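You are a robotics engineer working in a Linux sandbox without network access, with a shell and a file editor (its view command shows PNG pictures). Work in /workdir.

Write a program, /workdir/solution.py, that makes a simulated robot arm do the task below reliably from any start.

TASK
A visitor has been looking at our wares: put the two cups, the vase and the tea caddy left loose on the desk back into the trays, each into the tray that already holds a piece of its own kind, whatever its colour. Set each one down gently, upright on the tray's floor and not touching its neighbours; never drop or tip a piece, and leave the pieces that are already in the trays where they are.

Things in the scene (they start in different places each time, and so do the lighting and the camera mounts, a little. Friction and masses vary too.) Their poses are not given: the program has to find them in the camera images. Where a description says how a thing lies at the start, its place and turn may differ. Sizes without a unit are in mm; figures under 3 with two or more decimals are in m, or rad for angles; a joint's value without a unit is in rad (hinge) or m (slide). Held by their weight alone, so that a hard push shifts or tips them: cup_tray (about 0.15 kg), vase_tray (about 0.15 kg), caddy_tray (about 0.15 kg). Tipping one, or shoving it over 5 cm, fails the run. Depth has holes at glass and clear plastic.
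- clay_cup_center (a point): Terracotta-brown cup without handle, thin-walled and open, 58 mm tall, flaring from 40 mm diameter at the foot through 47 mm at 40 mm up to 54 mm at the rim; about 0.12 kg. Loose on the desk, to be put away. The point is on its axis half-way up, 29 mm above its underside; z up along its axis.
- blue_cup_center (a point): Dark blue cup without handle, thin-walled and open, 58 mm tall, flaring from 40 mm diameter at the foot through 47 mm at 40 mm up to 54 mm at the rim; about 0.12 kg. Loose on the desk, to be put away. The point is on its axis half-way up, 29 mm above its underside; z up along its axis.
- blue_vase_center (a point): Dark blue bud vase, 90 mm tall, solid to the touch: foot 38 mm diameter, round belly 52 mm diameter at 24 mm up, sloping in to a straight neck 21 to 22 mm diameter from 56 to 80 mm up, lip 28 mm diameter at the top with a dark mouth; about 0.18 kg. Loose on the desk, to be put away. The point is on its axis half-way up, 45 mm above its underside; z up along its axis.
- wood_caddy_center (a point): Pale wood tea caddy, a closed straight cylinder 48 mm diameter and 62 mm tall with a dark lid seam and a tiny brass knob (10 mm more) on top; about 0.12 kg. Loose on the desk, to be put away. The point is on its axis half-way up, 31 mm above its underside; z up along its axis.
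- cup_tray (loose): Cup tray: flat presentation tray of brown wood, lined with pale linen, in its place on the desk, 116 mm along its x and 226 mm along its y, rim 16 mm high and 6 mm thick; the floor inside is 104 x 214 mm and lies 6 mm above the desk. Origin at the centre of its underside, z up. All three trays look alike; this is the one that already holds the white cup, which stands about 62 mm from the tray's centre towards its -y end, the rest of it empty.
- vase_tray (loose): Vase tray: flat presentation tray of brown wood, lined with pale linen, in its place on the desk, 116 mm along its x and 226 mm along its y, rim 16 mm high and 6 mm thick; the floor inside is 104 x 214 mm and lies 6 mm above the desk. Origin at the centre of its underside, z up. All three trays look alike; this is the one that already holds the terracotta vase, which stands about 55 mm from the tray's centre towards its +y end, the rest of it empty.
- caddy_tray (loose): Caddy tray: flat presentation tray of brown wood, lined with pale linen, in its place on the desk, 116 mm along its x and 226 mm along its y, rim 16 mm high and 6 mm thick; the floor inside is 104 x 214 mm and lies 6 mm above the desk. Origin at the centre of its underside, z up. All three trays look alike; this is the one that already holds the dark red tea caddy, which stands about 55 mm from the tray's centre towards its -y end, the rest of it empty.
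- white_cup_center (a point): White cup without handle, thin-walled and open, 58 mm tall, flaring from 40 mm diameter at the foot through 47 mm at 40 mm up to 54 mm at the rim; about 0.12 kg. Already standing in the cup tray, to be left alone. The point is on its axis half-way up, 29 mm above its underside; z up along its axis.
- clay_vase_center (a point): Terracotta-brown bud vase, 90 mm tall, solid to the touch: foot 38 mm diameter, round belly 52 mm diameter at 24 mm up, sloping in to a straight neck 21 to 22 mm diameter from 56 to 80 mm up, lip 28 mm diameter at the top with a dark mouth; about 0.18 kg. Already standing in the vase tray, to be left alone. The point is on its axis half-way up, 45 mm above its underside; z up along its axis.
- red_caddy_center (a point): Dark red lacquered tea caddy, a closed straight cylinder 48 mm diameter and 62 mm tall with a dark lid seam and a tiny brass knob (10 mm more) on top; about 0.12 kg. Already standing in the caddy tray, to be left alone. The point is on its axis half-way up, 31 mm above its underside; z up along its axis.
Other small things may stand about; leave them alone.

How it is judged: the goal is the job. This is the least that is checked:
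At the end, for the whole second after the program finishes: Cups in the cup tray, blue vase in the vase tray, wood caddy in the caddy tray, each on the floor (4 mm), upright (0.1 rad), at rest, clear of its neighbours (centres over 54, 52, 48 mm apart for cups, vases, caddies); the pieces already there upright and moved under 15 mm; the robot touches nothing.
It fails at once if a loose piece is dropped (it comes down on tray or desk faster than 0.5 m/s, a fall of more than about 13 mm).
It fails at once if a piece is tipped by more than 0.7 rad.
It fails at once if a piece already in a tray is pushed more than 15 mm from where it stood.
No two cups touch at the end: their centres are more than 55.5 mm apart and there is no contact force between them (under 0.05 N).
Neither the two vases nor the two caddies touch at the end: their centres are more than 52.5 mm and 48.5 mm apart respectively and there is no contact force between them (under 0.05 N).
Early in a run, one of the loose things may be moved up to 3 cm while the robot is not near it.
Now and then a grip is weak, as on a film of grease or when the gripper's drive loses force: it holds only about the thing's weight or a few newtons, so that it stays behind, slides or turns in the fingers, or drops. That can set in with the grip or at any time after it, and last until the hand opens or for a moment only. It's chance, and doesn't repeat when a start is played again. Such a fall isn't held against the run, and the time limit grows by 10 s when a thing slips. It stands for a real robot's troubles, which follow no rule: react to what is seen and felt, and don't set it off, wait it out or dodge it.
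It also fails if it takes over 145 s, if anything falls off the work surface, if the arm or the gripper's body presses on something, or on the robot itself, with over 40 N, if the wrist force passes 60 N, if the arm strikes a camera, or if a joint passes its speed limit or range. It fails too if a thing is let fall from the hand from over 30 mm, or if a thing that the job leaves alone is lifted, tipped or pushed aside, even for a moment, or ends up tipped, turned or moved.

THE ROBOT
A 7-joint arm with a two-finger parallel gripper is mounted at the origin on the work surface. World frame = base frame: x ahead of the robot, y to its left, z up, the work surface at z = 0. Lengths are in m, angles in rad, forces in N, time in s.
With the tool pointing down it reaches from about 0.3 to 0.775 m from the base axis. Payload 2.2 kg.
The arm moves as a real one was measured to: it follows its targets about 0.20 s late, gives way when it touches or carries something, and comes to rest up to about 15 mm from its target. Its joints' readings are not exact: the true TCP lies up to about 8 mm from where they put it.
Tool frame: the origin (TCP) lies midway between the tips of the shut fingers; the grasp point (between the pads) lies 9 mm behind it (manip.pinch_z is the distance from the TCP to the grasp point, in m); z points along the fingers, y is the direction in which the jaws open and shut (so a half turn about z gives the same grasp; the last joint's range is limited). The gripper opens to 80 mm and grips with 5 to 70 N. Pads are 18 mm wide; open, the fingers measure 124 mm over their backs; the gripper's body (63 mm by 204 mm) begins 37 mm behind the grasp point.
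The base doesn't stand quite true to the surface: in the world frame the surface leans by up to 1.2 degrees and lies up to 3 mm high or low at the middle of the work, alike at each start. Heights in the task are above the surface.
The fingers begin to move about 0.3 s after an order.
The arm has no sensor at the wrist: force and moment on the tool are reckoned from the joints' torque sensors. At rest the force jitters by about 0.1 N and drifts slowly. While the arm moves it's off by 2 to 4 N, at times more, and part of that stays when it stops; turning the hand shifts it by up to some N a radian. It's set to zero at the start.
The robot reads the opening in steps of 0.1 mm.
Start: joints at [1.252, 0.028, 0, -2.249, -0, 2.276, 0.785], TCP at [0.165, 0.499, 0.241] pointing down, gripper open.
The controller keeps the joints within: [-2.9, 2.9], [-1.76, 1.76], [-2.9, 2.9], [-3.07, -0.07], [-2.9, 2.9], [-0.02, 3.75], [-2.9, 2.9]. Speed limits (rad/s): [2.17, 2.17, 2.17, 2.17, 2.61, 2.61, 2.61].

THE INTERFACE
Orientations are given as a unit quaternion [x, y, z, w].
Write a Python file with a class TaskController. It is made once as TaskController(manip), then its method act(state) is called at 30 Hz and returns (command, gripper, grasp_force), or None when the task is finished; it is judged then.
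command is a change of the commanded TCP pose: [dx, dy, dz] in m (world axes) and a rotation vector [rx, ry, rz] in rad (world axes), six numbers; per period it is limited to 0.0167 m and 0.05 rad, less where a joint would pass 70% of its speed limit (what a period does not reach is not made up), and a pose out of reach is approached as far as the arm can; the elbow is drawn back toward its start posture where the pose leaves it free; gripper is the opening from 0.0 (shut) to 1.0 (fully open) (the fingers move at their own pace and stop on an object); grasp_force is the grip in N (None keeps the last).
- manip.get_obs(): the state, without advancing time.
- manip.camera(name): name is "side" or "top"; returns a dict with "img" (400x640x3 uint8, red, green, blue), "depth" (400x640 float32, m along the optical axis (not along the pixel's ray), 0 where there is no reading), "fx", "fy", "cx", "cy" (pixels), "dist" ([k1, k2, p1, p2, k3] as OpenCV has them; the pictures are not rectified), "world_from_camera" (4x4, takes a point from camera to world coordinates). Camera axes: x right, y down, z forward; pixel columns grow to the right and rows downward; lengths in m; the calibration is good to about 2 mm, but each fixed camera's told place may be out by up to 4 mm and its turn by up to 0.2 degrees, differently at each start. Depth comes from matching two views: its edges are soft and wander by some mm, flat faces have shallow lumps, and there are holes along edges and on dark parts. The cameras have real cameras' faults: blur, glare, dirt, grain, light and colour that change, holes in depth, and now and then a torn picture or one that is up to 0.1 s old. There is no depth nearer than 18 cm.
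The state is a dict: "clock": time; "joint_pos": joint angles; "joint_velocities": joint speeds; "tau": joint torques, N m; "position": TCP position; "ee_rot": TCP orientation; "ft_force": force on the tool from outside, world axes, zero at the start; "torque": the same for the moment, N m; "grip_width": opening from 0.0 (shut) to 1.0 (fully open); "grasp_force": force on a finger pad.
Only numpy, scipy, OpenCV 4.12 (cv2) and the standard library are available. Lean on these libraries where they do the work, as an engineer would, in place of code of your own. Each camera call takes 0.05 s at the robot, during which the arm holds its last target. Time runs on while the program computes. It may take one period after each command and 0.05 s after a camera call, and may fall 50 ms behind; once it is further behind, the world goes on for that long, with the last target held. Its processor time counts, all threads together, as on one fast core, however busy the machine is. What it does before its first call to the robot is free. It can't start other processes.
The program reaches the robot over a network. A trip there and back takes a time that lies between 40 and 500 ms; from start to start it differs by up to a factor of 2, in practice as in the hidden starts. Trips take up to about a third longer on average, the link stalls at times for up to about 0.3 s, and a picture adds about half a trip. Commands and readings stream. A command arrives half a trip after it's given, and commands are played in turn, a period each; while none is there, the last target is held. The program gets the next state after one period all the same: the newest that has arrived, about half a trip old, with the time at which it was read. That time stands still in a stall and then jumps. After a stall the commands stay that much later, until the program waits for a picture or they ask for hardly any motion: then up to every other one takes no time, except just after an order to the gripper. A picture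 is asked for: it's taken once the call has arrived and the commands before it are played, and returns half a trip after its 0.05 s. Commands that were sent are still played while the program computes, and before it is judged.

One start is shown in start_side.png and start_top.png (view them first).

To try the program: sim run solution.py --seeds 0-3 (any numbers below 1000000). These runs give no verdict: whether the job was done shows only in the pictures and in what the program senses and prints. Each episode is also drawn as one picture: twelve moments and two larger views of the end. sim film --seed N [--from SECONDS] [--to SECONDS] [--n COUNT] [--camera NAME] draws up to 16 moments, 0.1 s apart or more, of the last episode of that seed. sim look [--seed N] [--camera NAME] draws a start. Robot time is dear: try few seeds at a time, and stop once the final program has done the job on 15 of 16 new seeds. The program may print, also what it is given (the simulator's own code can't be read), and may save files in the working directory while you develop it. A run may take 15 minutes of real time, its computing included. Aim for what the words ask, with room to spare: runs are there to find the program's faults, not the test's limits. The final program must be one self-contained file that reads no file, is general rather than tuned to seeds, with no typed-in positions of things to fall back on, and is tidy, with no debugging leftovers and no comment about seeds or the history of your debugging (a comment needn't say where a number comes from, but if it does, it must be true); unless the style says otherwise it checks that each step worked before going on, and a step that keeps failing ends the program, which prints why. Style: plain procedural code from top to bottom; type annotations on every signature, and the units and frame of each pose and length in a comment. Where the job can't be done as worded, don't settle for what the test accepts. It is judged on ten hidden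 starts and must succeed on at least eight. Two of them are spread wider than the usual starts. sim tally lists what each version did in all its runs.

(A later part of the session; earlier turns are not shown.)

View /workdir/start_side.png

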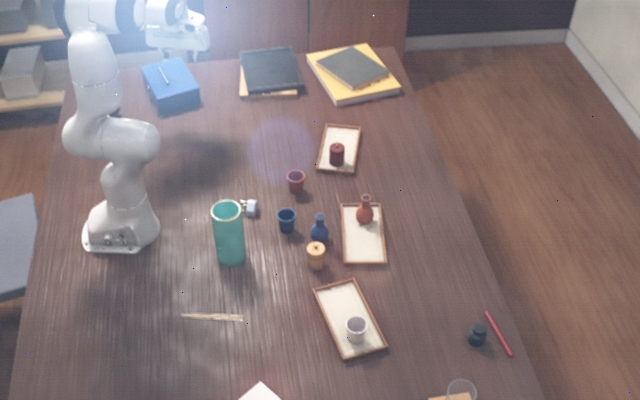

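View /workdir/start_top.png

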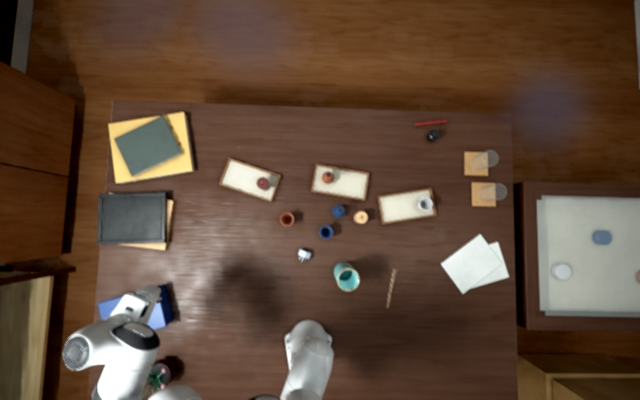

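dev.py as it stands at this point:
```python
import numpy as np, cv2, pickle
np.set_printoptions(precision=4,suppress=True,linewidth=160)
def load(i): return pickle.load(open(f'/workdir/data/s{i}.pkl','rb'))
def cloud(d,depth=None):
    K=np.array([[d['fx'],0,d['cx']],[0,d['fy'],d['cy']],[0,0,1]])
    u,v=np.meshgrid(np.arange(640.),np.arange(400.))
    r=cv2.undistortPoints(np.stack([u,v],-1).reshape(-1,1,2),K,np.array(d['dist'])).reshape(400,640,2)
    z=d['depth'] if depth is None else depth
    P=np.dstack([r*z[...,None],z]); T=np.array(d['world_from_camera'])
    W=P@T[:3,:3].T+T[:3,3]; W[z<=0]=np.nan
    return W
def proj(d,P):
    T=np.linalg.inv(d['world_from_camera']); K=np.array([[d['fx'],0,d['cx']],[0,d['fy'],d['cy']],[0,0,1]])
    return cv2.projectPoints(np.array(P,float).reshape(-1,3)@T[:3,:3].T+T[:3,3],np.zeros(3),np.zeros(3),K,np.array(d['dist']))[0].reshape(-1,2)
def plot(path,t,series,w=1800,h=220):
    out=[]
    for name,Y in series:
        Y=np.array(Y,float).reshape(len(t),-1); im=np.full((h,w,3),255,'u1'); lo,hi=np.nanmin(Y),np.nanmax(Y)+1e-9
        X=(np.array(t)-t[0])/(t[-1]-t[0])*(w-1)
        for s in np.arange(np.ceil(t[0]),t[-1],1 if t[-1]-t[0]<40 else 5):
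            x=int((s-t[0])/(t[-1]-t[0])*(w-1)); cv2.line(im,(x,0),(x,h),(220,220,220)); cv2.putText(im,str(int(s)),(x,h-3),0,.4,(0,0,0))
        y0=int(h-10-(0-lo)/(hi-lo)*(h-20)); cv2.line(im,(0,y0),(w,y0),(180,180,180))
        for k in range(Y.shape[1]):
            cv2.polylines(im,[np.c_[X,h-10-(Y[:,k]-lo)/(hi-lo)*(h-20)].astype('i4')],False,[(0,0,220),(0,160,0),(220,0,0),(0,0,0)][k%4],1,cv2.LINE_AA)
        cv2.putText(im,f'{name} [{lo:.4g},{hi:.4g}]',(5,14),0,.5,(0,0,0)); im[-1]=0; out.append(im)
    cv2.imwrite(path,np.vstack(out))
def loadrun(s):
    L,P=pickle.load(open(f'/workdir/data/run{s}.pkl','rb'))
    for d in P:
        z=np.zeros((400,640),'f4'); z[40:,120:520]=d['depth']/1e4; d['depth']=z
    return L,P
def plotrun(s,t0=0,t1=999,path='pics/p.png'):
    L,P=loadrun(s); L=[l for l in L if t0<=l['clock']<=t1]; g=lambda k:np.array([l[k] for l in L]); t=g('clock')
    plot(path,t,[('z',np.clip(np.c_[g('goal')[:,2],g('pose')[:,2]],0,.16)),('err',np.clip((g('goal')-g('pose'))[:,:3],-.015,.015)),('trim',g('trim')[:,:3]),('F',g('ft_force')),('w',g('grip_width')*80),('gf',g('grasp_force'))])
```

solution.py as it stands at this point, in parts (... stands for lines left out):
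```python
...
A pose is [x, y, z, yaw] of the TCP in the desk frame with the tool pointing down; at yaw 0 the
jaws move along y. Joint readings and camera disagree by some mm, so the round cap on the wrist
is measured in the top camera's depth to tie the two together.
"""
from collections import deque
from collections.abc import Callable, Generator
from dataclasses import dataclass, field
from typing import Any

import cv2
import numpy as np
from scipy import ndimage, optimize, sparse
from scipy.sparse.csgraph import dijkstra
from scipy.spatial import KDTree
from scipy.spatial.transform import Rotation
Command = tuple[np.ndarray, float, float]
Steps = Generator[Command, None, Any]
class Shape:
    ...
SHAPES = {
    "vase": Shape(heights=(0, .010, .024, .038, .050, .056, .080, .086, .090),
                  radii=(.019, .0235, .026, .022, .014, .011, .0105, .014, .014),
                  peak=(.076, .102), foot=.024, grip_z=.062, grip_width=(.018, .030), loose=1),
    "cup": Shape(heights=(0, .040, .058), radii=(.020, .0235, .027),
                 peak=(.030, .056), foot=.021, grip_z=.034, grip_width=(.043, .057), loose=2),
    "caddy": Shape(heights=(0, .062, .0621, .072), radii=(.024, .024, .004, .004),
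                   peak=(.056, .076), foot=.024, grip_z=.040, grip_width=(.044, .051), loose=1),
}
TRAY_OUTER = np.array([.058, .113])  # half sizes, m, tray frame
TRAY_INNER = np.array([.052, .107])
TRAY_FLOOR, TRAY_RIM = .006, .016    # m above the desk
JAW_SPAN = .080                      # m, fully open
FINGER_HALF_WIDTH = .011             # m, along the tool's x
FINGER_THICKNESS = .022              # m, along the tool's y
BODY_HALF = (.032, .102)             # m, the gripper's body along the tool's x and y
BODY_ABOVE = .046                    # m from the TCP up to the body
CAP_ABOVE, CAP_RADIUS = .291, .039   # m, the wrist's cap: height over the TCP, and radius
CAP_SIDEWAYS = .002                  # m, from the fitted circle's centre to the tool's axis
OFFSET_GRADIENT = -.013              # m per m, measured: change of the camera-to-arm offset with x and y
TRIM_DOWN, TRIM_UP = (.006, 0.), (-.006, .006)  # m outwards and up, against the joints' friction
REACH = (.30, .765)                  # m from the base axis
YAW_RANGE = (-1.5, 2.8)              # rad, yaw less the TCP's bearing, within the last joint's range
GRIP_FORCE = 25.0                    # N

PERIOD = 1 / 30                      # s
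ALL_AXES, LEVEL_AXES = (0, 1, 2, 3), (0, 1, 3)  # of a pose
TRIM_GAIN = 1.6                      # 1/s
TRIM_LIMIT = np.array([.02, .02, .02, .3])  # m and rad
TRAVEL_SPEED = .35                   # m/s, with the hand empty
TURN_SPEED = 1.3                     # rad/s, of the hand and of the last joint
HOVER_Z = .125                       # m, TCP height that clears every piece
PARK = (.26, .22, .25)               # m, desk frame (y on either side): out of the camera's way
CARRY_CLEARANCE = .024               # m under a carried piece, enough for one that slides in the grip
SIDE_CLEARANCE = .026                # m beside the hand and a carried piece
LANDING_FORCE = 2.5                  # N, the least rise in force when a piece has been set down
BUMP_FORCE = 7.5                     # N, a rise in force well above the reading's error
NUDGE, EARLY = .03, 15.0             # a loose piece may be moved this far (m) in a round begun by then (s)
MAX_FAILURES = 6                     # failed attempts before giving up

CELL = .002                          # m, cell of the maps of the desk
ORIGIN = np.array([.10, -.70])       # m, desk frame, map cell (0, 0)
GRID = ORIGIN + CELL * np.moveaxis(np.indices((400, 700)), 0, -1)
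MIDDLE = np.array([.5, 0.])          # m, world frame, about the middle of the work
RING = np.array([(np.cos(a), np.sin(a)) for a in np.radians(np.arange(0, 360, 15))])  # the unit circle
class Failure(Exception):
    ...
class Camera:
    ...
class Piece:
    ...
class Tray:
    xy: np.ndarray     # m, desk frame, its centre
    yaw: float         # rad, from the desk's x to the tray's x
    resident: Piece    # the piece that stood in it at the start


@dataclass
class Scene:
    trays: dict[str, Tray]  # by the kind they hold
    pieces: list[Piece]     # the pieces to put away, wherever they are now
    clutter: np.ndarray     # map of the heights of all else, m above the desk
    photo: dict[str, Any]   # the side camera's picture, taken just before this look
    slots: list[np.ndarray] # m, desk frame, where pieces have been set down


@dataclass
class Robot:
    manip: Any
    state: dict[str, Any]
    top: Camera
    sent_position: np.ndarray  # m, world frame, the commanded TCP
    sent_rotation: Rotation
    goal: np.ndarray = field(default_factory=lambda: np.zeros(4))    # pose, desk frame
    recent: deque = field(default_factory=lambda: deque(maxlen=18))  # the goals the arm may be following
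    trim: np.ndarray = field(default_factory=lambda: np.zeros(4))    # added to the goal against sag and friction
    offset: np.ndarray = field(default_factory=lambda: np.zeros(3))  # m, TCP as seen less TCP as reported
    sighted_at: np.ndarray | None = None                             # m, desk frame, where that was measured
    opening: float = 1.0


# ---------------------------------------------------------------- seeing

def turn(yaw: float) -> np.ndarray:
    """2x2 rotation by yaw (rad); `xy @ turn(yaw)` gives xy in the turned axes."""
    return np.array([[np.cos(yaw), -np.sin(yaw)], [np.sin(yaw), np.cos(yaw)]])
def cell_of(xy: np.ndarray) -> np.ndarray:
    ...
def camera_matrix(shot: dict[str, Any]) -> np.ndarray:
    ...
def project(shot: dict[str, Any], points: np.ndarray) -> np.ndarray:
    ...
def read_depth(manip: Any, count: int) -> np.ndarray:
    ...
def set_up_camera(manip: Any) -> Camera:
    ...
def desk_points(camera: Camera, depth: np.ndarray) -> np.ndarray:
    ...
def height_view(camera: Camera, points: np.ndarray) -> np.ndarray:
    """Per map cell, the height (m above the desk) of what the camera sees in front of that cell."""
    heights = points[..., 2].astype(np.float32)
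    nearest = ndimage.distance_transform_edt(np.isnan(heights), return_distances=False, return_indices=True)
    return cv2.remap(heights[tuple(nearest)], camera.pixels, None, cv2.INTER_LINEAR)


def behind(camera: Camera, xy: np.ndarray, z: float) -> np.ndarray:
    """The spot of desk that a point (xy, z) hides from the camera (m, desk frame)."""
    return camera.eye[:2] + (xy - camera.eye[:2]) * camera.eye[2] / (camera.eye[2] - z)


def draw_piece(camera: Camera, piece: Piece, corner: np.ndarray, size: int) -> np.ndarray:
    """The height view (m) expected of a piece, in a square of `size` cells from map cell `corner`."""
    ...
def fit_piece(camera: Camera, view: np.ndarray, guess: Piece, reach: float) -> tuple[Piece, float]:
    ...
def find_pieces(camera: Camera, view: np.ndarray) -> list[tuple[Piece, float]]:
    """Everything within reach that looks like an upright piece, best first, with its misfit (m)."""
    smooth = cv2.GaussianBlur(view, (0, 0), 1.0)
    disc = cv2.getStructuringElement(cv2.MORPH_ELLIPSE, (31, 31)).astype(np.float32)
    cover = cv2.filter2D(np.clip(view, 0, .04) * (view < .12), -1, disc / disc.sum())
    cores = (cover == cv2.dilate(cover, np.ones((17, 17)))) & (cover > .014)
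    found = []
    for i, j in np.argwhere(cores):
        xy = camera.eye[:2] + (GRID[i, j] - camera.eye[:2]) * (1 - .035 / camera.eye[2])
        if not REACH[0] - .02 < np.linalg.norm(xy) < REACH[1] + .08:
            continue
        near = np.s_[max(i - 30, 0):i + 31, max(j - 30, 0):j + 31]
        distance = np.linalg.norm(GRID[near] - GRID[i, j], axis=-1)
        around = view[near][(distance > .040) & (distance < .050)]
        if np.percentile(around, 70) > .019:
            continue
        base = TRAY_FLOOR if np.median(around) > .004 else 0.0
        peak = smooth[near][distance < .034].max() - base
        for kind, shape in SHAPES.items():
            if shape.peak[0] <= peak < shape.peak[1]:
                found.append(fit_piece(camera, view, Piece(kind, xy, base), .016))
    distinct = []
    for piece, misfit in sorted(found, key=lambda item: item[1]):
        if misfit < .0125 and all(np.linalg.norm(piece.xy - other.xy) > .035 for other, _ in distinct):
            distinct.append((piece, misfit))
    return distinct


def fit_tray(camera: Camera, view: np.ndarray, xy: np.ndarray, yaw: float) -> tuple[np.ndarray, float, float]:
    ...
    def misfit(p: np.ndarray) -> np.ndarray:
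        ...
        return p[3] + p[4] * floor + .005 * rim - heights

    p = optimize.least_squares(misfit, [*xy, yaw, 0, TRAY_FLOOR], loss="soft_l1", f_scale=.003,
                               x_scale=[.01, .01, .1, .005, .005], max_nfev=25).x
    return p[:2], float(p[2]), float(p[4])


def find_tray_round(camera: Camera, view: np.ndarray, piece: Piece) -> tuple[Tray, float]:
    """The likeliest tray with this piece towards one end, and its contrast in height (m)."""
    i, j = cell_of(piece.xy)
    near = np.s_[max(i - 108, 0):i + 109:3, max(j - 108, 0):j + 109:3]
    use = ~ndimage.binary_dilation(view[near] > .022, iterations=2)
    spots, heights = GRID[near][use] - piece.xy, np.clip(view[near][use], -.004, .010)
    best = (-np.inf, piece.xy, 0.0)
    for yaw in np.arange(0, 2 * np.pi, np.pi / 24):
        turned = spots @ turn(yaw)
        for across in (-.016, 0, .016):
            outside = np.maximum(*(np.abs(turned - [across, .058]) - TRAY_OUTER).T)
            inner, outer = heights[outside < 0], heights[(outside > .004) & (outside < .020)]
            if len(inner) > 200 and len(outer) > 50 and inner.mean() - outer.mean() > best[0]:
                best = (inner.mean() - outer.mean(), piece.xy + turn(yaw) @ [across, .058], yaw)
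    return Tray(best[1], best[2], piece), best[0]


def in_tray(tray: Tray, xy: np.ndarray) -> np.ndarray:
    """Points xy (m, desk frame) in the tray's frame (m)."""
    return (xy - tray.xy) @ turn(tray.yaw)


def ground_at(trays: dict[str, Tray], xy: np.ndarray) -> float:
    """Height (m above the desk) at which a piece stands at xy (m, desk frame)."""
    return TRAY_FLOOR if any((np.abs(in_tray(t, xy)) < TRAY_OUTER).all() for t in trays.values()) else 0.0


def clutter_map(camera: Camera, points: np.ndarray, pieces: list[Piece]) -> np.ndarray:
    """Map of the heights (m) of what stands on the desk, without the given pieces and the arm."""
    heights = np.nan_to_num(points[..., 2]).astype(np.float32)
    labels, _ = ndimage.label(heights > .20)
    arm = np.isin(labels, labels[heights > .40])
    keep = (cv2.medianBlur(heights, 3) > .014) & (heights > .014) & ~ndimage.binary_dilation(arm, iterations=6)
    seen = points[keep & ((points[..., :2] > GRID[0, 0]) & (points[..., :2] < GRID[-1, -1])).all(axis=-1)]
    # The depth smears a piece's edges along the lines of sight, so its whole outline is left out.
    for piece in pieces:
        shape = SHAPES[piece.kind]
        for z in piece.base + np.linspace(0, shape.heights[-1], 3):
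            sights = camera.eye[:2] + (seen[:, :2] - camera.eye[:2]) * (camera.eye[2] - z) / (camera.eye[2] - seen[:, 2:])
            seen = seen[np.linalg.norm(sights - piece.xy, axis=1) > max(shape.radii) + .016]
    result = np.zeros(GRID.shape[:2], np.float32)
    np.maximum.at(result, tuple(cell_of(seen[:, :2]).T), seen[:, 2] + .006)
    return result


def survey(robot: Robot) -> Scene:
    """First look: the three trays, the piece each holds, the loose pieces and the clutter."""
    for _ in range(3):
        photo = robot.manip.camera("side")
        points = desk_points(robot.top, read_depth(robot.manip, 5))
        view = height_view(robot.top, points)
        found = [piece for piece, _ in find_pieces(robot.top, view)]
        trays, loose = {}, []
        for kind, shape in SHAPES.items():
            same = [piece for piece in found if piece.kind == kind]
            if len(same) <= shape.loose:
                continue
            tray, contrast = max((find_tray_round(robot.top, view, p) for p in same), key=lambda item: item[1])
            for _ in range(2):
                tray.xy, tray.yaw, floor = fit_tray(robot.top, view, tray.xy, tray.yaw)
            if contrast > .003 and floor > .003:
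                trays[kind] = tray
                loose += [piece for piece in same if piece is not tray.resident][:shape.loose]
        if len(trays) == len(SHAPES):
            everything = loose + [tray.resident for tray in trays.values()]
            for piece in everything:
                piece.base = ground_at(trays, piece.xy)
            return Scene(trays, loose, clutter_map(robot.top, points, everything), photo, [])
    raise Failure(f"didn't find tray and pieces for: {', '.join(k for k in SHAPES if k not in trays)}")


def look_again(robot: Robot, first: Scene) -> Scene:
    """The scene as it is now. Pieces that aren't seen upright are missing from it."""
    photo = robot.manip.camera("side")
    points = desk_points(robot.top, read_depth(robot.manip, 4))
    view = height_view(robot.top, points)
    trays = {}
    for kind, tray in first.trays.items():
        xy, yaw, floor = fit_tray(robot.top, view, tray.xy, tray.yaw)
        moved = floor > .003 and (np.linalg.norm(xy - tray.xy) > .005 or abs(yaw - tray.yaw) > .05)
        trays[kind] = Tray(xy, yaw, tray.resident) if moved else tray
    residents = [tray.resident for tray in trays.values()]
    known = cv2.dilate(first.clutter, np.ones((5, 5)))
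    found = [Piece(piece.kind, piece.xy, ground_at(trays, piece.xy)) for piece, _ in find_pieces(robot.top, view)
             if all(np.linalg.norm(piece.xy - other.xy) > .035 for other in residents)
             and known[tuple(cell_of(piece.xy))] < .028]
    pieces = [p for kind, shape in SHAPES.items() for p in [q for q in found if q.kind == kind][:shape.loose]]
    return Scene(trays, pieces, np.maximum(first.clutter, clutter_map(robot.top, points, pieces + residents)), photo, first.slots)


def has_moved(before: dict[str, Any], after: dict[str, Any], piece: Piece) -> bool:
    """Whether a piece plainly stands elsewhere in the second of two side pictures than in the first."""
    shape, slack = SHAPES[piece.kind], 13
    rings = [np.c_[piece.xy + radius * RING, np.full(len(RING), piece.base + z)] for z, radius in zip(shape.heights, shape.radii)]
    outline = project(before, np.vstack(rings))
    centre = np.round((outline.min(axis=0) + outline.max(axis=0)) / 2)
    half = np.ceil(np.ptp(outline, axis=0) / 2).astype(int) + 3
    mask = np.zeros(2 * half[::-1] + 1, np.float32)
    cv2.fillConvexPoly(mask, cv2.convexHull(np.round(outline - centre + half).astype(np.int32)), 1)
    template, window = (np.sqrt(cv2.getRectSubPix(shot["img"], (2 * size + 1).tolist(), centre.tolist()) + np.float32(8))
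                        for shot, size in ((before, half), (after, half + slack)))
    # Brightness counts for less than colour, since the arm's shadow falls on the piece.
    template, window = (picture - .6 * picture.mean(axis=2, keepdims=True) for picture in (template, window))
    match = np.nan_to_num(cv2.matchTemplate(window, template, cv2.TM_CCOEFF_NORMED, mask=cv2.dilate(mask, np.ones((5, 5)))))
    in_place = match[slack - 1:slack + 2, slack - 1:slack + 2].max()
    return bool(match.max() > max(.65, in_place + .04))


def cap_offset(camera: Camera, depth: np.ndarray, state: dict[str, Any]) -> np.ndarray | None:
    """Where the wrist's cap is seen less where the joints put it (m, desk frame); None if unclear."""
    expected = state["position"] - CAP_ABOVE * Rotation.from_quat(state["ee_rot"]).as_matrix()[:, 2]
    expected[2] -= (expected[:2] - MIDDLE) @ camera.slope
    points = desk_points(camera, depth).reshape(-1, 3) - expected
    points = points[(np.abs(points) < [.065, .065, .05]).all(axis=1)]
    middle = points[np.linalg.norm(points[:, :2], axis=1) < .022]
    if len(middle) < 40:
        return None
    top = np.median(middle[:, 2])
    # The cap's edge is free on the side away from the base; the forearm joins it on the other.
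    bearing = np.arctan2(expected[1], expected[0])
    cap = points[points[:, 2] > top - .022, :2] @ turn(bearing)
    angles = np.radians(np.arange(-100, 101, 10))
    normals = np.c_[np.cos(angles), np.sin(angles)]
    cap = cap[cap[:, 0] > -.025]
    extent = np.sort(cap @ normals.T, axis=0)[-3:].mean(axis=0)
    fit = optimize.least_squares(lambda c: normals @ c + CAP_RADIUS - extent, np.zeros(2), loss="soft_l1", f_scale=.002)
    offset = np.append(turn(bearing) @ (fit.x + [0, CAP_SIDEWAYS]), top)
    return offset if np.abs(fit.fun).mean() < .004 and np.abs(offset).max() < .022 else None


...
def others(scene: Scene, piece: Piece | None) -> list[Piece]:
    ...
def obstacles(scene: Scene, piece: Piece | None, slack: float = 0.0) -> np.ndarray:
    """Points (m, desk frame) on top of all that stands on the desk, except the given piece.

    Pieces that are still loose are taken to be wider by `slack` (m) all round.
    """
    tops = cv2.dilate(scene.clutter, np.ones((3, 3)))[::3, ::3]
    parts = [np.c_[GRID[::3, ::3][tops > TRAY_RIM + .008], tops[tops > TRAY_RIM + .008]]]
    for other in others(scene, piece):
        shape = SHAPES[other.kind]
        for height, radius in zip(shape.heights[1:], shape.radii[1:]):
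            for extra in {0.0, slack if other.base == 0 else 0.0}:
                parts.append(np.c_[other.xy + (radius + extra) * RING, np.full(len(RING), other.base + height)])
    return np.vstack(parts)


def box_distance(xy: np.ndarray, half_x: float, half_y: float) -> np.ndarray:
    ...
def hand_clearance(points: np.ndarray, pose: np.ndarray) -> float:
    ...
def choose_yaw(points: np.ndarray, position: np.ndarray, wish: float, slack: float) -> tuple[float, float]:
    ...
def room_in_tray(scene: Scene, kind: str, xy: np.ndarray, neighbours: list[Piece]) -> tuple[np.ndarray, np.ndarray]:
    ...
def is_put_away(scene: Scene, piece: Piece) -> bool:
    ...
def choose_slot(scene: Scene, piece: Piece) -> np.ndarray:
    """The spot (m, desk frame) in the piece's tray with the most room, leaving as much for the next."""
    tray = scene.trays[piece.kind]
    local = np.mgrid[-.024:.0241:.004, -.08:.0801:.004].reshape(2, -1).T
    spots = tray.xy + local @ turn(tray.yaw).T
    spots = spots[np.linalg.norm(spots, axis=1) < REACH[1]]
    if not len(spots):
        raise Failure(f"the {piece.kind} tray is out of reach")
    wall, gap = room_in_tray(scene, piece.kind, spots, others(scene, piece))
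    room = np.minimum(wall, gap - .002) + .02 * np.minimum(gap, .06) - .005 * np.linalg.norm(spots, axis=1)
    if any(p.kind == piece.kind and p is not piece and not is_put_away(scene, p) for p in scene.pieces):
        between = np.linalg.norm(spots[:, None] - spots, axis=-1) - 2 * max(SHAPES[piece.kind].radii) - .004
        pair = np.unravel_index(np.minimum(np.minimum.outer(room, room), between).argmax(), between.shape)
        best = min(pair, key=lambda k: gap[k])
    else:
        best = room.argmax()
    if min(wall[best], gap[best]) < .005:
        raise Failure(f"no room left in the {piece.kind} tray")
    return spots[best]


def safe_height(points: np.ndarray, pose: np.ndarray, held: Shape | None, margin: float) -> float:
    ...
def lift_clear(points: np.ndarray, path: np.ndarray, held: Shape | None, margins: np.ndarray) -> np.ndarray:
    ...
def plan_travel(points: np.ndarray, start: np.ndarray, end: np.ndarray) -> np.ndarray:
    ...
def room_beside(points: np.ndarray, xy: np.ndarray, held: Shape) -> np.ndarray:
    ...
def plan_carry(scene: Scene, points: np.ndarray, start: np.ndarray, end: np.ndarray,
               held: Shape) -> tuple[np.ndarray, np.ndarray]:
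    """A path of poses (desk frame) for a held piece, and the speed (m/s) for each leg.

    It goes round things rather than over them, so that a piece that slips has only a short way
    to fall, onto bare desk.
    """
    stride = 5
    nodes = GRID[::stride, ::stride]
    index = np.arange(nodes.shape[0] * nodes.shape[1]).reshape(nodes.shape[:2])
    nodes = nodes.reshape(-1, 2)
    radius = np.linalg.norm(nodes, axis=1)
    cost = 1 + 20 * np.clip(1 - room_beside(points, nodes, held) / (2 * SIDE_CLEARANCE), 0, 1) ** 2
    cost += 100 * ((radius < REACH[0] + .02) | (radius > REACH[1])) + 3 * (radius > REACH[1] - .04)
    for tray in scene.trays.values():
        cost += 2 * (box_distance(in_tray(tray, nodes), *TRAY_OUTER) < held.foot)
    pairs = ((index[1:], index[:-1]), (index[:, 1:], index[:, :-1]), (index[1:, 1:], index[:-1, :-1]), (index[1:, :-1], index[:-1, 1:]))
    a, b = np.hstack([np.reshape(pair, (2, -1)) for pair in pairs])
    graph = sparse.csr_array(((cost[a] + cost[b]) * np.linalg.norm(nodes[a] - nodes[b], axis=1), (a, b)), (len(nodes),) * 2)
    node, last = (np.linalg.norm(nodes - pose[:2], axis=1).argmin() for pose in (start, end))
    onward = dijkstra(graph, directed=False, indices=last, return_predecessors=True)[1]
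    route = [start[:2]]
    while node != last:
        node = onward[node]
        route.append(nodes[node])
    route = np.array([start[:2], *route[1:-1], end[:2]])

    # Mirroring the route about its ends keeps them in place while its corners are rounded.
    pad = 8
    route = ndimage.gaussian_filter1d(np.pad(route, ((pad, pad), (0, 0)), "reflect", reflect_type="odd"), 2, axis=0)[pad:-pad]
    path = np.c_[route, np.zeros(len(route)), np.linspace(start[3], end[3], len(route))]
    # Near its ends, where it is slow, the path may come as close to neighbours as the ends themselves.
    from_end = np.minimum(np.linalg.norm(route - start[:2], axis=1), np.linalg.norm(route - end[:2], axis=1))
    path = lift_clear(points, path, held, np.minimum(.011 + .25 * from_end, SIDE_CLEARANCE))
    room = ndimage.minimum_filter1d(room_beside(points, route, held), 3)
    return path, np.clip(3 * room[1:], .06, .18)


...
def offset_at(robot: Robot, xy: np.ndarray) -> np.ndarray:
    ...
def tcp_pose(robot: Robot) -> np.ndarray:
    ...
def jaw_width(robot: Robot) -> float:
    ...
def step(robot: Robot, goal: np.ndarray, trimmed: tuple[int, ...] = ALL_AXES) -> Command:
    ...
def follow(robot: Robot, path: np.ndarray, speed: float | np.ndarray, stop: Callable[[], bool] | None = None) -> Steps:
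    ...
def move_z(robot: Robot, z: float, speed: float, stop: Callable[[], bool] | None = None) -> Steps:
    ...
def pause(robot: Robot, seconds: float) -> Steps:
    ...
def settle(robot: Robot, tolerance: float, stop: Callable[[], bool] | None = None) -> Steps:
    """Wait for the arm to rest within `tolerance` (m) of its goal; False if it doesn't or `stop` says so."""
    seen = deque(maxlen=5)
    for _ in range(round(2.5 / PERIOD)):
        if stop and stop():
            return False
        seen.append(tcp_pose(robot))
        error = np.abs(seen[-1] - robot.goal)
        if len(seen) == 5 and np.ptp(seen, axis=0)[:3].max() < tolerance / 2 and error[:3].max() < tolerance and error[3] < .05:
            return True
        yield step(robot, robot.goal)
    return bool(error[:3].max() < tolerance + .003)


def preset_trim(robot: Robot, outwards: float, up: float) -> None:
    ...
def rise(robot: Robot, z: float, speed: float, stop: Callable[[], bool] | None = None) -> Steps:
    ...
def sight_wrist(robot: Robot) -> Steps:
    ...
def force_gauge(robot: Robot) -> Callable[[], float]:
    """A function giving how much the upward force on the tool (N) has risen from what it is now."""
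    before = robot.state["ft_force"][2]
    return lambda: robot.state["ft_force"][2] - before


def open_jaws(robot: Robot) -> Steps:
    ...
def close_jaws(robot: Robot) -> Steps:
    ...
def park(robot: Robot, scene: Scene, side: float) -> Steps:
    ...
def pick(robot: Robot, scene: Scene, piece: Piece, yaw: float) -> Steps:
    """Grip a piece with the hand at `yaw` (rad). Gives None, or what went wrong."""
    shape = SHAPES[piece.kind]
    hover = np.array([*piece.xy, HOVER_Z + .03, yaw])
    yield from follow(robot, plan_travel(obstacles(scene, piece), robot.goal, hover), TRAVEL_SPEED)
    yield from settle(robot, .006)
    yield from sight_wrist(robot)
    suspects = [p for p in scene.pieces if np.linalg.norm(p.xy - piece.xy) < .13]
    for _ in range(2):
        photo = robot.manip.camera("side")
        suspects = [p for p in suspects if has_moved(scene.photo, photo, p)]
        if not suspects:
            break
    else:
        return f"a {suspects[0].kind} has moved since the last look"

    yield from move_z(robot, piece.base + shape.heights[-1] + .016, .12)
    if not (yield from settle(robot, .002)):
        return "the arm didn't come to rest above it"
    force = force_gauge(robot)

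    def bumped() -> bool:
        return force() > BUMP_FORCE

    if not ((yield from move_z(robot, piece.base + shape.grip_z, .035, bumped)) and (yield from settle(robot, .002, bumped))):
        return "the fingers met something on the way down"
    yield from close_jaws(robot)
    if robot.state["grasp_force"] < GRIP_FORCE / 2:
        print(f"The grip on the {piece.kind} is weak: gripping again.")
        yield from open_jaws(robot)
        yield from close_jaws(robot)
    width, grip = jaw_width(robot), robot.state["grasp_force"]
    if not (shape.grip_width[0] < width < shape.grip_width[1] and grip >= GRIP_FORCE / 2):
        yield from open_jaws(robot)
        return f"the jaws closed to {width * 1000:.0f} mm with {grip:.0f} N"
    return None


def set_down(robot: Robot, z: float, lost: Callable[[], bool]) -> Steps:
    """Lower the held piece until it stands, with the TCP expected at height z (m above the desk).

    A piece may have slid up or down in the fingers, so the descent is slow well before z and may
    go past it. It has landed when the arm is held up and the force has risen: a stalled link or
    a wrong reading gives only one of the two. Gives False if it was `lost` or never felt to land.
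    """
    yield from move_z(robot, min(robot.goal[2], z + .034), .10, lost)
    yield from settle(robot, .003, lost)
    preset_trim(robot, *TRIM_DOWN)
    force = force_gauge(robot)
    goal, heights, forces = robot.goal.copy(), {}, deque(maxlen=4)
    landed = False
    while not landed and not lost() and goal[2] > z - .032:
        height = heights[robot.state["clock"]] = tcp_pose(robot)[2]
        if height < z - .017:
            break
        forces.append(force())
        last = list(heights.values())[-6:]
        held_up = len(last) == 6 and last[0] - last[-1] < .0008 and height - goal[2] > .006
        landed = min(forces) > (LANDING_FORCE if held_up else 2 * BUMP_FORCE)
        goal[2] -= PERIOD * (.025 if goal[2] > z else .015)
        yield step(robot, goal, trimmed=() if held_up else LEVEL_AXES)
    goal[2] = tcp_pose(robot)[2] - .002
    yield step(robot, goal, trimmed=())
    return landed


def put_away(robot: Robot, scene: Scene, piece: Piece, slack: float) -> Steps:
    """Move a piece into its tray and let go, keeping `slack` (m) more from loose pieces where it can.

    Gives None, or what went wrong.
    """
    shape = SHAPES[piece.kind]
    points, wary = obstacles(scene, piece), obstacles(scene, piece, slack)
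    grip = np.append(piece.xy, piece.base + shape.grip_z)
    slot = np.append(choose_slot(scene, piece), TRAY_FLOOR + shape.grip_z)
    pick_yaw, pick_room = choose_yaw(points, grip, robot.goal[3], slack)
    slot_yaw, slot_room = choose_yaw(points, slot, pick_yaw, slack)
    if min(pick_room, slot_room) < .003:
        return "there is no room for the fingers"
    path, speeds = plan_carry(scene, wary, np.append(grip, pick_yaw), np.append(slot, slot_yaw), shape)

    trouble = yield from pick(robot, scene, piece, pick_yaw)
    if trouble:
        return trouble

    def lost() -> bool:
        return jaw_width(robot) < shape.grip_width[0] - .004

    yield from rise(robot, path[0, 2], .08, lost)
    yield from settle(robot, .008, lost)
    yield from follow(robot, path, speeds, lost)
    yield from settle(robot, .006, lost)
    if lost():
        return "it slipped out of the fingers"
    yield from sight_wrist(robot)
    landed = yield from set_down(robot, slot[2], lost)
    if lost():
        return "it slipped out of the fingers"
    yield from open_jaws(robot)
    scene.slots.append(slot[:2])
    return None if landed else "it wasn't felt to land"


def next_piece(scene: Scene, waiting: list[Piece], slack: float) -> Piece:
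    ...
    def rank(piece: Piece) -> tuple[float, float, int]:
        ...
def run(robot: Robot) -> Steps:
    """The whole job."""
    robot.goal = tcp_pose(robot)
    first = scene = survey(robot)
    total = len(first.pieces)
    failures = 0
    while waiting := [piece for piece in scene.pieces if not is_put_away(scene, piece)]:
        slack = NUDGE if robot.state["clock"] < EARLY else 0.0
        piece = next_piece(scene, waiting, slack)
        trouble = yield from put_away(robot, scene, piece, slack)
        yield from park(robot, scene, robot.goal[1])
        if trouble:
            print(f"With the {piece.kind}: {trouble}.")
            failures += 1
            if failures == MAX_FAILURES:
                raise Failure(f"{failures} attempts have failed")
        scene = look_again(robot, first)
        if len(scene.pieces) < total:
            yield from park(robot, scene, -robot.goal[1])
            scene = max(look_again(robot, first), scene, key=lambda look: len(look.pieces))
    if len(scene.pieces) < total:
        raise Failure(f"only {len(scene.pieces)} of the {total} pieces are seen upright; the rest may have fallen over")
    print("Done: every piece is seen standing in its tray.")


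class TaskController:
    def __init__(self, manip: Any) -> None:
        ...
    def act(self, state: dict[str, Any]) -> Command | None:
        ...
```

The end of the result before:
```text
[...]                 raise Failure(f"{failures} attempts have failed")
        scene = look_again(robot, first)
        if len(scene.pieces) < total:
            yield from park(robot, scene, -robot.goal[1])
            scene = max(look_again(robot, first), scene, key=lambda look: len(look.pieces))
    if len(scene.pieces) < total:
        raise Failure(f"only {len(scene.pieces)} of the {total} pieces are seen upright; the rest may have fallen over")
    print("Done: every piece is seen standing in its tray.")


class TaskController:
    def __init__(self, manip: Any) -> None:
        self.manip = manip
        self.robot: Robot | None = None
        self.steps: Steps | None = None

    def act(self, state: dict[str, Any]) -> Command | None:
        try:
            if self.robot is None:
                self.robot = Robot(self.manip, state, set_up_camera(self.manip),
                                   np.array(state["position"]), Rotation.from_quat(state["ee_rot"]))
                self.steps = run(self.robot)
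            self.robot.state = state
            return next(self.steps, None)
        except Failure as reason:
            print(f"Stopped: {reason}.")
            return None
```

```bash
cd /workdir; python3 - <<'E'
s=open('solution.py').read()
def rep(a,b):
    global s
    assert s.count(a)>=1,a
    s=s.replace(a,b)
def between(a,b,new):
    global s
    i=s.index(a); j=s.index(b,i); s=s[:i]+new+s[j:]
rep("from typing import Any\n","from operator import itemgetter\nfrom typing import Any\n")
rep("sorted(found, key=lambda item: item[1])","sorted(found, key=itemgetter(1))")
rep("enough for one that slides in the grip","leaving room for it to slide in the grip")
rep("# m outwards and up, against the joints' friction","# m outwards and up: trims against the joints' friction")
rep('''    trays: dict[str, Tray]  # by the kind they hold
    pieces: list[Piece]     # the pieces to put away, wherever they are now
    clutter: np.ndarray     # map of the heights of all else, m above the desk
    photo: dict[str, Any]   # the side camera's picture, taken just before this look
    slots: list[np.ndarray] # m,''','''    trays: dict[str, Tray]   # by the kind they hold
    pieces: list[Piece]      # the pieces to put away, wherever they are now
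    clutter: np.ndarray      # map of the heights of all else, m above the desk
    photo: dict[str, Any]    # the side camera's picture, taken just before this look
    slots: list[np.ndarray]  # m,''')
rep("# added to the goal against sag and friction","# m and rad, added to the goal against friction")
rep("    opening: float = 1.0\n","    opening: float = 1.0                                             # order to the jaws, 0 shut to 1 open\n")
# in_tray before its first use
i=s.index("def in_tray"); j=s.index("def ground_at"); f=s[i:j]; s=s[:i]+s[j:]
rep("def find_tray_round",f+"def find_tray_round")
rep('''piece: Piece) -> tuple[Tray, float]:
    """The likeliest tray with this piece towards one end, and its contrast in height (m)."""''','''piece: Piece) -> tuple[Tray, float]:
    """The likeliest tray with this piece towards one end, and its contrast in height (m); 0 if there is none."""''')
rep("    best = (-np.inf, piece.xy, 0.0)\n","    tray, contrast = Tray(piece.xy, 0.0, piece), 0.0\n")
between("            if len(inner) > 200","def ground_at",'''            if len(inner) > 200 and len(outer) > 50 and inner.mean() - outer.mean() > contrast:
                tray = Tray(piece.xy + turn(yaw) @ [across, .058], yaw, piece)
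                contrast = inner.mean() - outer.mean()
    if contrast < .0025:
        return tray, 0.0
    for _ in range(2):
        tray.xy, tray.yaw, floor = fit_tray(camera, view, tray.xy, tray.yaw)
    inside = (np.abs(in_tray(tray, piece.xy)) < TRAY_INNER - .015).all()
    return tray, contrast if inside and floor > .003 else 0.0


''')
between("            tray, contrast = max(","                trays[kind] = tray",'''            tray, contrast = max((find_tray_round(robot.top, view, piece) for piece in same), key=itemgetter(1))
            if contrast > 0:
''')
rep('''            sights = camera.eye[:2] + (seen[:, :2] - camera.eye[:2]) * (camera.eye[2] - z) / (camera.eye[2] - seen[:, 2:])
            seen = seen[np.linalg.norm(sights - piece.xy, axis=1) > max(shape.radii) + .016]
''','''            apart = behind(camera, seen[:, :2], seen[:, 2:]) - behind(camera, piece.xy, z)
            seen = seen[np.linalg.norm(apart, axis=1) > max(shape.radii) + .018]
''')
rep("xy: np.ndarray, z: float) -> np.ndarray:\n    \"\"\"The spot","xy: np.ndarray, z: float | np.ndarray) -> np.ndarray:\n    \"\"\"The spot")
rep('''    return Scene(trays, pieces, np.maximum(first.clutter, clutter_map(robot.top, points, pieces + residents)), photo, first.slots)
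''','''    clutter = np.maximum(first.clutter, clutter_map(robot.top, points, pieces + residents))
    return Scene(trays, pieces, clutter, photo, first.slots)
''')
rep('''    rings = [np.c_[piece.xy + radius * RING, np.full(len(RING), piece.base + z)] for z, radius in zip(shape.heights, shape.radii)]
    outline = project(before, np.vstack(rings))
''','''    outline = project(before, surface(piece))
''')
rep("    shape, slack = SHAPES[piece.kind], 13\n","    slack = 13  # pixels\n")
rep("def has_moved(",'''def surface(piece: Piece, wider: float = 0.0) -> np.ndarray:
    """Rings of points (m, desk frame) on a piece, or `wider` (m) than it all round."""
    shape = SHAPES[piece.kind]
    return np.vstack([np.c_[piece.xy + (radius + wider) * RING, np.full(len(RING), piece.base + height)]
                      for height, radius in zip(shape.heights, shape.radii)])


def has_moved(''')
between("        shape = SHAPES[other.kind]\n","    return np.vstack(parts)",'''        parts.append(surface(other))
        if slack and other.base == 0:
            parts.append(surface(other, slack))
''')
between("    template, window = (np.sqrt","    in_place =",'''    template = colours(cv2.getRectSubPix(before["img"], (2 * half + 1).tolist(), centre.tolist()))
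    window = colours(cv2.getRectSubPix(after["img"], (2 * (half + slack) + 1).tolist(), centre.tolist()))
    mask = cv2.dilate(mask, np.ones((5, 5)))
    match = np.nan_to_num(cv2.matchTemplate(window, template, cv2.TM_CCOEFF_NORMED, mask=mask))
''')
rep("def has_moved(",'''def colours(picture: np.ndarray) -> np.ndarray:
    """A picture with its brightness played down against its colour, so that the arm's shadow matters less."""
    root = np.sqrt(picture + np.float32(8))
    return root - .6 * root.mean(axis=2, keepdims=True)


def has_moved(''')
rep('''    fit = optimize.least_squares(lambda c: normals @ c + CAP_RADIUS - extent, np.zeros(2), loss="soft_l1", f_scale=.002)
''','''
    def misfit(centre: np.ndarray) -> np.ndarray:
        return normals @ centre + CAP_RADIUS - extent

    fit = optimize.least_squares(misfit, np.zeros(2), loss="soft_l1", f_scale=.002)
''')
rep("        best = min(pair, key=lambda k: gap[k])\n","        best = pair[gap[list(pair)].argmin()]  # the inner spot is filled first\n")
rep('''    pairs = ((index[1:], index[:-1]), (index[:, 1:], index[:, :-1]), (index[1:, 1:], index[:-1, :-1]), (index[1:, :-1], index[:-1, 1:]))
''','''    pairs = ((index[1:], index[:-1]), (index[:, 1:], index[:, :-1]),
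             (index[1:, 1:], index[:-1, :-1]), (index[1:, :-1], index[:-1, 1:]))
''')
rep('''    graph = sparse.csr_array(((cost[a] + cost[b]) * np.linalg.norm(nodes[a] - nodes[b], axis=1), (a, b)), (len(nodes),) * 2)
''','''    weights = (cost[a] + cost[b]) * np.linalg.norm(nodes[a] - nodes[b], axis=1)
    graph = sparse.csr_array((weights, (a, b)), (len(nodes),) * 2)
''')
rep('''    route = ndimage.gaussian_filter1d(np.pad(route, ((pad, pad), (0, 0)), "reflect", reflect_type="odd"), 2, axis=0)[pad:-pad]
''','''    mirrored = np.pad(route, ((pad, pad), (0, 0)), "reflect", reflect_type="odd")
    route = ndimage.gaussian_filter1d(mirrored, 2, axis=0)[pad:-pad]
''')
rep('''        if len(seen) == 5 and np.ptp(seen, axis=0)[:3].max() < tolerance / 2 and error[:3].max() < tolerance and error[3] < .05:
''','''        still = len(seen) == seen.maxlen and np.ptp(seen, axis=0)[:3].max() < tolerance / 2
        if still and error[:3].max() < tolerance and error[3] < .05:
''')
rep('''"""Wait for the arm to rest within `tolerance` (m) of its goal; False if it doesn't or `stop` says so."""''','''"""Wait for the arm to rest within `tolerance` (m) of its goal; False if it stays well off or `stop` says so."""''')
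rep('''    return lambda: robot.state["ft_force"][2] - before
''','''
    def force() -> float:
        return robot.state["ft_force"][2] - before

    return force
''')
rep('''    if not ((yield from move_z(robot, piece.base + shape.grip_z, .035, bumped)) and (yield from settle(robot, .002, bumped))):
''','''    lowered = yield from move_z(robot, piece.base + shape.grip_z, .035, bumped)
    if not (lowered and (yield from settle(robot, .002, bumped))):
''')
rep('''    yield from settle(robot, .006)
    yield from sight_wrist(robot)
''','''    if not (yield from settle(robot, .006)):
        return "the arm didn't come to rest above it"
    yield from sight_wrist(robot)
''')
rep('''    yield from settle(robot, .003, lost)
''','''    if not ((yield from settle(robot, .003, lost)) or (yield from settle(robot, .007, lost)) or lost()):
        raise Failure("the arm can't bring the piece over its place in the tray")
''')
rep('''            scene = max(look_again(robot, first), scene, key=lambda look: len(look.pieces))
''','''            second = look_again(robot, first)
            scene = second if len(second.pieces) >= len(scene.pieces) else scene
''')
rep('''    print("Done: every piece is seen standing in its tray.")
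''','''    print("Done: every piece is seen standing in its tray.")
    for piece in scene.pieces:
        wall, gap = room_in_tray(scene, piece.kind, piece.xy, others(scene, piece))
        print(f"  {piece.kind}: {wall * 1000:.0f} mm from the rim, {gap * 1000:.0f} mm from its nearest neighbour")
''')
rep('''        if trouble:
            print(f"With the {piece.kind}: {trouble}.")''','''        if trouble:
            print(f"At {robot.state['clock']:.0f} s, with the {piece.kind}: {trouble}.")''')
open('solution.py','w').write(s)
E
awk 'length>120{print NR": "length}' solution.py; grep -n "lambda\|print" solution.py
cat > t8.py <<'E'
from dev import *; import solution as S, glob, re
for f in sorted(glob.glob('data/run*.pkl'))+[f'data/s{i}.pkl' for i in (0,1,10,11)]:
    P=loadrun(re.findall(r'\d+',f)[0])[1] if 'run' in f else pickle.load(open(f,'rb'))
    tops=[d for d in P if d['name']=='top'][:5]; sd=[d for d in P if d['name']=='side']
    class M:
        k=0
        def camera(s,n): s.k+=1; return tops[s.k%len(tops)]
    m=M(); r=S.Robot(m,{},S.set_up_camera(m),None,None); sc=S.survey(r); sc2=S.look_again(r,sc)
    view=S.height_view(r.top,S.desk_points(r.top,S.read_depth(m,5))); F=S.find_pieces(r.top,view)
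    c=sorted(round(float(S.find_tray_round(r.top,view,p)[1])*1e3,1) for p,_ in F)
    if 'run' in f: sd=[dict(d,img=cv2.imdecode(d['img'],1)) for d in sd[:2]]
    print(f,c,round(F[-1][1]*1e3,1),len(sc2.pieces),[S.in_tray(t,t.resident.xy).round(3).tolist() for t in sc.trays.values()],[int(S.has_moved(sd[0],sd[1],p)) for p in sc.pieces], round(float(max(sc.clutter[tuple(S.cell_of(S.surface(p,.02)[:,:2]).T)].max() for p in S.others(sc,None))),3))
E
python3 t8.py
```

```text
135:    goal: np.ndarray = field(default_factory=lambda: np.zeros(4))    # pose, desk frame
136:    recent: deque = field(default_factory=lambda: deque(maxlen=18))  # the goals the arm may be following
137:    trim: np.ndarray = field(default_factory=lambda: np.zeros(4))    # m and rad, added to the goal against friction
138:    offset: np.ndarray = field(default_factory=lambda: np.zeros(3))  # m, TCP as seen less TCP as reported
800:        print(f"The grip on the {piece.kind} is weak: gripping again.")
901:            print(f"At {robot.state['clock']:.0f} s, with the {piece.kind}: {trouble}.")
912:    print("Done: every piece is seen standing in its tray.")
915:        print(f"  {piece.kind}: {wall * 1000:.0f} mm from the rim, {gap * 1000:.0f} mm from its nearest neighbour")
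933:            print(f"Stopped: {reason}.")
data/run12.pkl [0.0, 0.0, 0.0, 0.0, 4.6, 4.7, 6.5] 7.5 4 [[-0.011, -0.048], [-0.006, -0.059], [0.01, -0.049]] [0, 1, 0, 0] 0.0
data/run13.pkl [0.0, 0.0, 0.0, 0.0, 5.7, 6.0, 6.5] 7.4 4 [[0.01, -0.059], [-0.002, -0.059], [0.004, -0.045]] [0, 0, 0, 1] 0.0
data/run14.pkl [0.0, 0.0, 0.0, 0.0, 4.9, 5.3, 6.2] 6.8 4 [[-0.013, -0.057], [-0.002, -0.065], [0.001, -0.059]] [0, 0, 0, 0] 0.0
data/run15.pkl [0.0, 0.0, 0.0, 0.0, 5.0, 5.7, 5.8] 7.6 4 [[0.005, -0.057], [0.009, -0.066], [0.006, -0.055]] [0, 1, 0, 0] 0.0
data/run16.pkl [0.0, 0.0, 0.0, 0.0, 4.7, 5.4, 6.0] 8.3 4 [[0.005, -0.05], [0.003, -0.058], [-0.003, -0.053]] [0, 0, 0, 0] 0.0
data/run17.pkl [0.0, 0.0, 0.0, 0.0, 4.6, 5.7, 6.0] 6.2 4 [[-0.003, -0.045], [0.009, -0.059], [-0.001, -0.054]] [1, 0, 0, 0] 0.0
data/run18.pkl [0.0, 0.0, 0.0, 0.0, 5.2, 5.7, 7.0] 6.0 4 [[-0.007, -0.059], [0.008, -0.055], [0.001, -0.05]] [0, 0, 0, 1] 0.0
data/run19.pkl [0.0, 0.0, 0.0, 0.0, 5.2, 5.7, 5.8] 11.7 4 [[-0.005, -0.067], [0.006, -0.062], [0.004, -0.056]] [1, 0, 0, 0] 0.0
data/run2.pkl [0.0, 0.0, 0.0, 0.0, 5.3, 5.6, 5.8] 6.8 4 [[-0.005, -0.052], [0.003, -0.061], [-0.0, -0.045]] [0, 0, 0, 0] 0.0
data/run20.pkl [0.0, 0.0, 0.0, 0.0, 4.9, 5.0, 5.9] 6.6 4 [[0.012, -0.05], [-0.009, -0.064], [0.001, -0.053]] [0, 0, 1, 0] 0.0
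data/run21.pkl [0.0, 0.0, 0.0, 0.0, 5.1, 6.1, 6.6] 9.4 4 [[0.007, -0.063], [-0.007, -0.059], [0.003, -0.058]] [0, 0, 0, 0] 0.0
data/run22.pkl [0.0, 0.0, 0.0, 0.0, 5.1, 5.7, 5.8] 6.9 4 [[0.008, -0.055], [-0.002, -0.062], [-0.005, -0.065]] [0, 0, 0, 0] 0.0
data/run23.pkl [0.0, 0.0, 0.0, 2.6, 5.1, 5.6, 5.9] 7.8 4 [[-0.001, -0.054], [-0.0, -0.064], [0.003, -0.051]] [0, 0, 0, 1] 0.0
data/run3.pkl [0.0, 0.0, 0.0, 0.0, 5.4, 5.7, 5.8] 7.7 4 [[-0.001, -0.063], [0.001, -0.061], [0.01, -0.057]] [0, 0, 0, 0] 0.0
data/run4.pkl [0.0, 0.0, 0.0, 0.0, 4.1, 4.7, 5.8] 8.2 4 [[-0.008, -0.048], [0.006, -0.058], [0.008, -0.047]] [0, 0, 1, 0] 0.0
data/run5.pkl [0.0, 0.0, 0.0, 2.7, 5.5, 5.7, 5.9] 6.8 4 [[0.0, -0.056], [0.007, -0.059], [-0.004, -0.048]] [0, 1, 0, 0] 0.0
data/run6.pkl [0.0, 0.0, 0.0, 0.0, 5.4, 5.6, 6.5] 7.6 4 [[-0.004, -0.053], [0.006, -0.057], [-0.008, -0.055]] [0, 0, 0, 0] 0.0
data/run7.pkl [0.0, 0.0, 0.0, 0.0, 5.1, 5.7, 5.9] 6.9 4 [[-0.006, -0.057], [0.001, -0.061], [-0.004, -0.057]] [0, 0, 0, 1] 0.0
data/run8.pkl [0.0, 0.0, 0.0, 0.0, 5.5, 6.5, 6.8] 7.4 4 [[-0.005, -0.057], [-0.007, -0.06], [-0.006, -0.058]] [0, 0, 1, 0] 0.0
data/run9.pkl [0.0, 0.0, 0.0, 0.0, 5.5, 5.7, 6.0] 7.8 4 [[0.006, -0.059], [0.012, -0.06], [0.007, -0.049]] [0, 0, 0, 0] 0.0
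data/s0.pkl [0.0, 0.0, 0.0, 0.0, 4.7, 5.3, 6.6] 6.4 4 [[0.002, -0.05], [-0.012, -0.058], [-0.01, -0.052]] [0, 0, 0, 0] 0.0
data/s1.pkl [0.0, 0.0, 0.0, 0.0, 4.1, 4.7, 5.4] 6.8 4 [[0.001, -0.05], [0.007, -0.065], [-0.004, -0.052]] [0, 0, 0, 0] 0.0
data/s10.pkl [0.0, 0.0, 0.0, 0.0, 4.7, 5.1, 6.3] 6.1 4 [[-0.004, -0.048], [0.005, -0.061], [0.006, -0.059]] [0, 0, 0, 0] 0.0
data/s11.pkl [0.0, 0.0, 0.0, 0.0, 4.8, 5.4, 5.5] 8.6 4 [[-0.001, -0.062], [-0.005, -0.064], [-0.006, -0.056]] [0, 0, 0, 0] 0.0
```

```bash
cd /workdir; python3 - <<'E'
s=open('solution.py').read()
s=s.replace("lambda: np.zeros(4))    #","partial(np.zeros, 4))    #").replace("lambda: np.zeros(3))  #","partial(np.zeros, 3))  #").replace("lambda: deque(maxlen=18))  #","partial(deque, maxlen=18))  #").replace("from operator","from functools import partial\nfrom operator")
i=s.index("    goal: np.ndarray = field"); j=s.index("\n\n\n# ----",i)
s=s[:i]+'''    goal: np.ndarray = field(default_factory=partial(np.zeros, 4))    # pose, desk frame
    recent: deque = field(default_factory=partial(deque, maxlen=18))  # the goals the arm may be following
    trim: np.ndarray = field(default_factory=partial(np.zeros, 4))    # m and rad, added to the goal against friction
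    offset: np.ndarray = field(default_factory=partial(np.zeros, 3))  # m, TCP as seen less TCP as reported
    sighted_at: np.ndarray | None = None                              # m, desk frame, where that was measured
    opening: float = 1.0                                              # order to the jaws, 0 shut to 1 open'''+s[j:]
open('solution.py','w').write(s)
E
sim run solution.py --seeds 100-107 | tee f1.txt
```

```text
seed 100: ran (99.62 s, 1.27 s of it while the program computed)
  peaks (forces smoothed over 0.04 s; joint_speed as a share of its limit): {'wrist_N': 5.09, 'joint_speed': 0.58}
  printed:
    At 9 s, with the vase: a vase has moved since the last look.
    Done: every piece is seen standing in its tray.
      vase: 28 mm from the rim, 59 mm from its nearest neighbour
      cup: 12 mm from the rim, 16 mm from its nearest neighbour
      cup: 15 mm from the rim, 16 mm from its nearest neighbour
      caddy: 25 mm from the rim, 65 mm from its nearest neighbour
seed 101: ran (92.01 s, 1.04 s of it while the program computed)
  peaks (forces smoothed over 0.04 s; joint_speed as a share of its limit): {'wrist_N': 6.59, 'joint_speed': 0.6}
  printed:
    Done: every piece is seen standing in its tray.
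      vase: 28 mm from the rim, 56 mm from its nearest neighbour
      cup: 18 mm from the rim, 20 mm from its nearest neighbour
      cup: 12 mm from the rim, 11 mm from its nearest neighbour
      caddy: 23 mm from the rim, 63 mm from its nearest neighbour
seed 102: ran (99.67 s, 1.22 s of it while the program computed)
  peaks (forces smoothed over 0.04 s; joint_speed as a share of its limit): {'wrist_N': 4.94, 'joint_speed': 0.68}
  printed:
    At 8 s, with the cup: a cup has moved since the last look.
    Done: every piece is seen standing in its tray.
      vase: 24 mm from the rim, 55 mm from its nearest neighbour
      cup: 12 mm from the rim, 19 mm from its nearest neighbour
      cup: 11 mm from the rim, 20 mm from its nearest neighbour
      caddy: 27 mm from the rim, 58 mm from its nearest neighbour
seed 103: ran (96.02 s, 1.09 s of it while the program computed)
  peaks (forces smoothed over 0.04 s; joint_speed as a share of its limit): {'wrist_N': 5.52, 'joint_speed': 0.57}
  printed:
    Done: every piece is seen standing in its tray.
      vase: 24 mm from the rim, 62 mm from its nearest neighbour
      cup: 14 mm from the rim, 19 mm from its nearest neighbour
      cup: 14 mm from the rim, 19 mm from its nearest neighbour
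      caddy: 25 mm from the rim, 60 mm from its nearest neighbour
seed 104: ran (92.62 s, 1.36 s of it while the program computed)
  peaks (forces smoothed over 0.04 s; joint_speed as a share of its limit): {'wrist_N': 4.97, 'joint_speed': 0.61}
  printed:
    At 8 s, with the vase: a vase has moved since the last look.
    Done: every piece is seen standing in its tray.
      vase: 26 mm from the rim, 52 mm from its nearest neighbour
      cup: 16 mm from the rim, 13 mm from its nearest neighbour
      cup: 14 mm from the rim, 13 mm from its nearest neighbour
      caddy: 25 mm from the rim, 65 mm from its nearest neighbour
seed 105: ran (88.86 s, 1.45 s of it while the program computed)
  peaks (forces smoothed over 0.04 s; joint_speed as a share of its limit): {'wrist_N': 4.67, 'joint_speed': 0.58}
  printed:
    At 8 s, with the vase: a vase has moved since the last look.
    Done: every piece is seen standing in its tray.
      vase: 26 mm from the rim, 59 mm from its nearest neighbour
      cup: 16 mm from the rim, 15 mm from its nearest neighbour
      cup: 11 mm from the rim, 15 mm from its nearest neighbour
      caddy: 26 mm from the rim, 45 mm from its nearest neighbour
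seed 106: ran (96.91 s, 1.25 s of it while the program computed)
  peaks (forces smoothed over 0.04 s; joint_speed as a share of its limit): {'wrist_N': 5.85, 'joint_speed': 0.6}
  printed:
    At 10 s, with the vase: the arm didn't come to rest above it.
    Done: every piece is seen standing in its tray.
      vase: 25 mm from the rim, 55 mm from its nearest neighbour
      cup: 14 mm from the rim, 12 mm from its nearest neighbour
      cup: 18 mm from the rim, 12 mm from its nearest neighbour
      caddy: 24 mm from the rim, 68 mm from its nearest neighbour
seed 107: ran (85.44 s, 1.27 s of it while the program computed)
  peaks (forces smoothed over 0.04 s; joint_speed as a share of its limit): {'wrist_N': 5.83, 'joint_speed': 0.59}
  printed:
    Done: every piece is seen standing in its tray.
      vase: 27 mm from the rim, 43 mm from its nearest neighbour
      cup: 17 mm from the rim, 13 mm from its nearest neighbour
      cup: 14 mm from the rim, 13 mm from its nearest neighbour
      caddy: 21 mm from the rim, 57 mm from its nearest neighbour
seed 100 drawn, picture: /workdir/pics/film_45_100.png
seed 101 drawn, picture: /workdir/pics/film_45_101.png
seed 102 drawn, picture: /workdir/pics/film_45_102.png
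seed 103 drawn, picture: /workdir/pics/film_45_103.png
seed 104 drawn, picture: /workdir/pics/film_45_104.png
seed 105 drawn, picture: /workdir/pics/film_45_105.png
seed 106 drawn, picture: /workdir/pics/film_45_106.png
seed 107 drawn, picture: /workdir/pics/film_45_107.png
8 run
```

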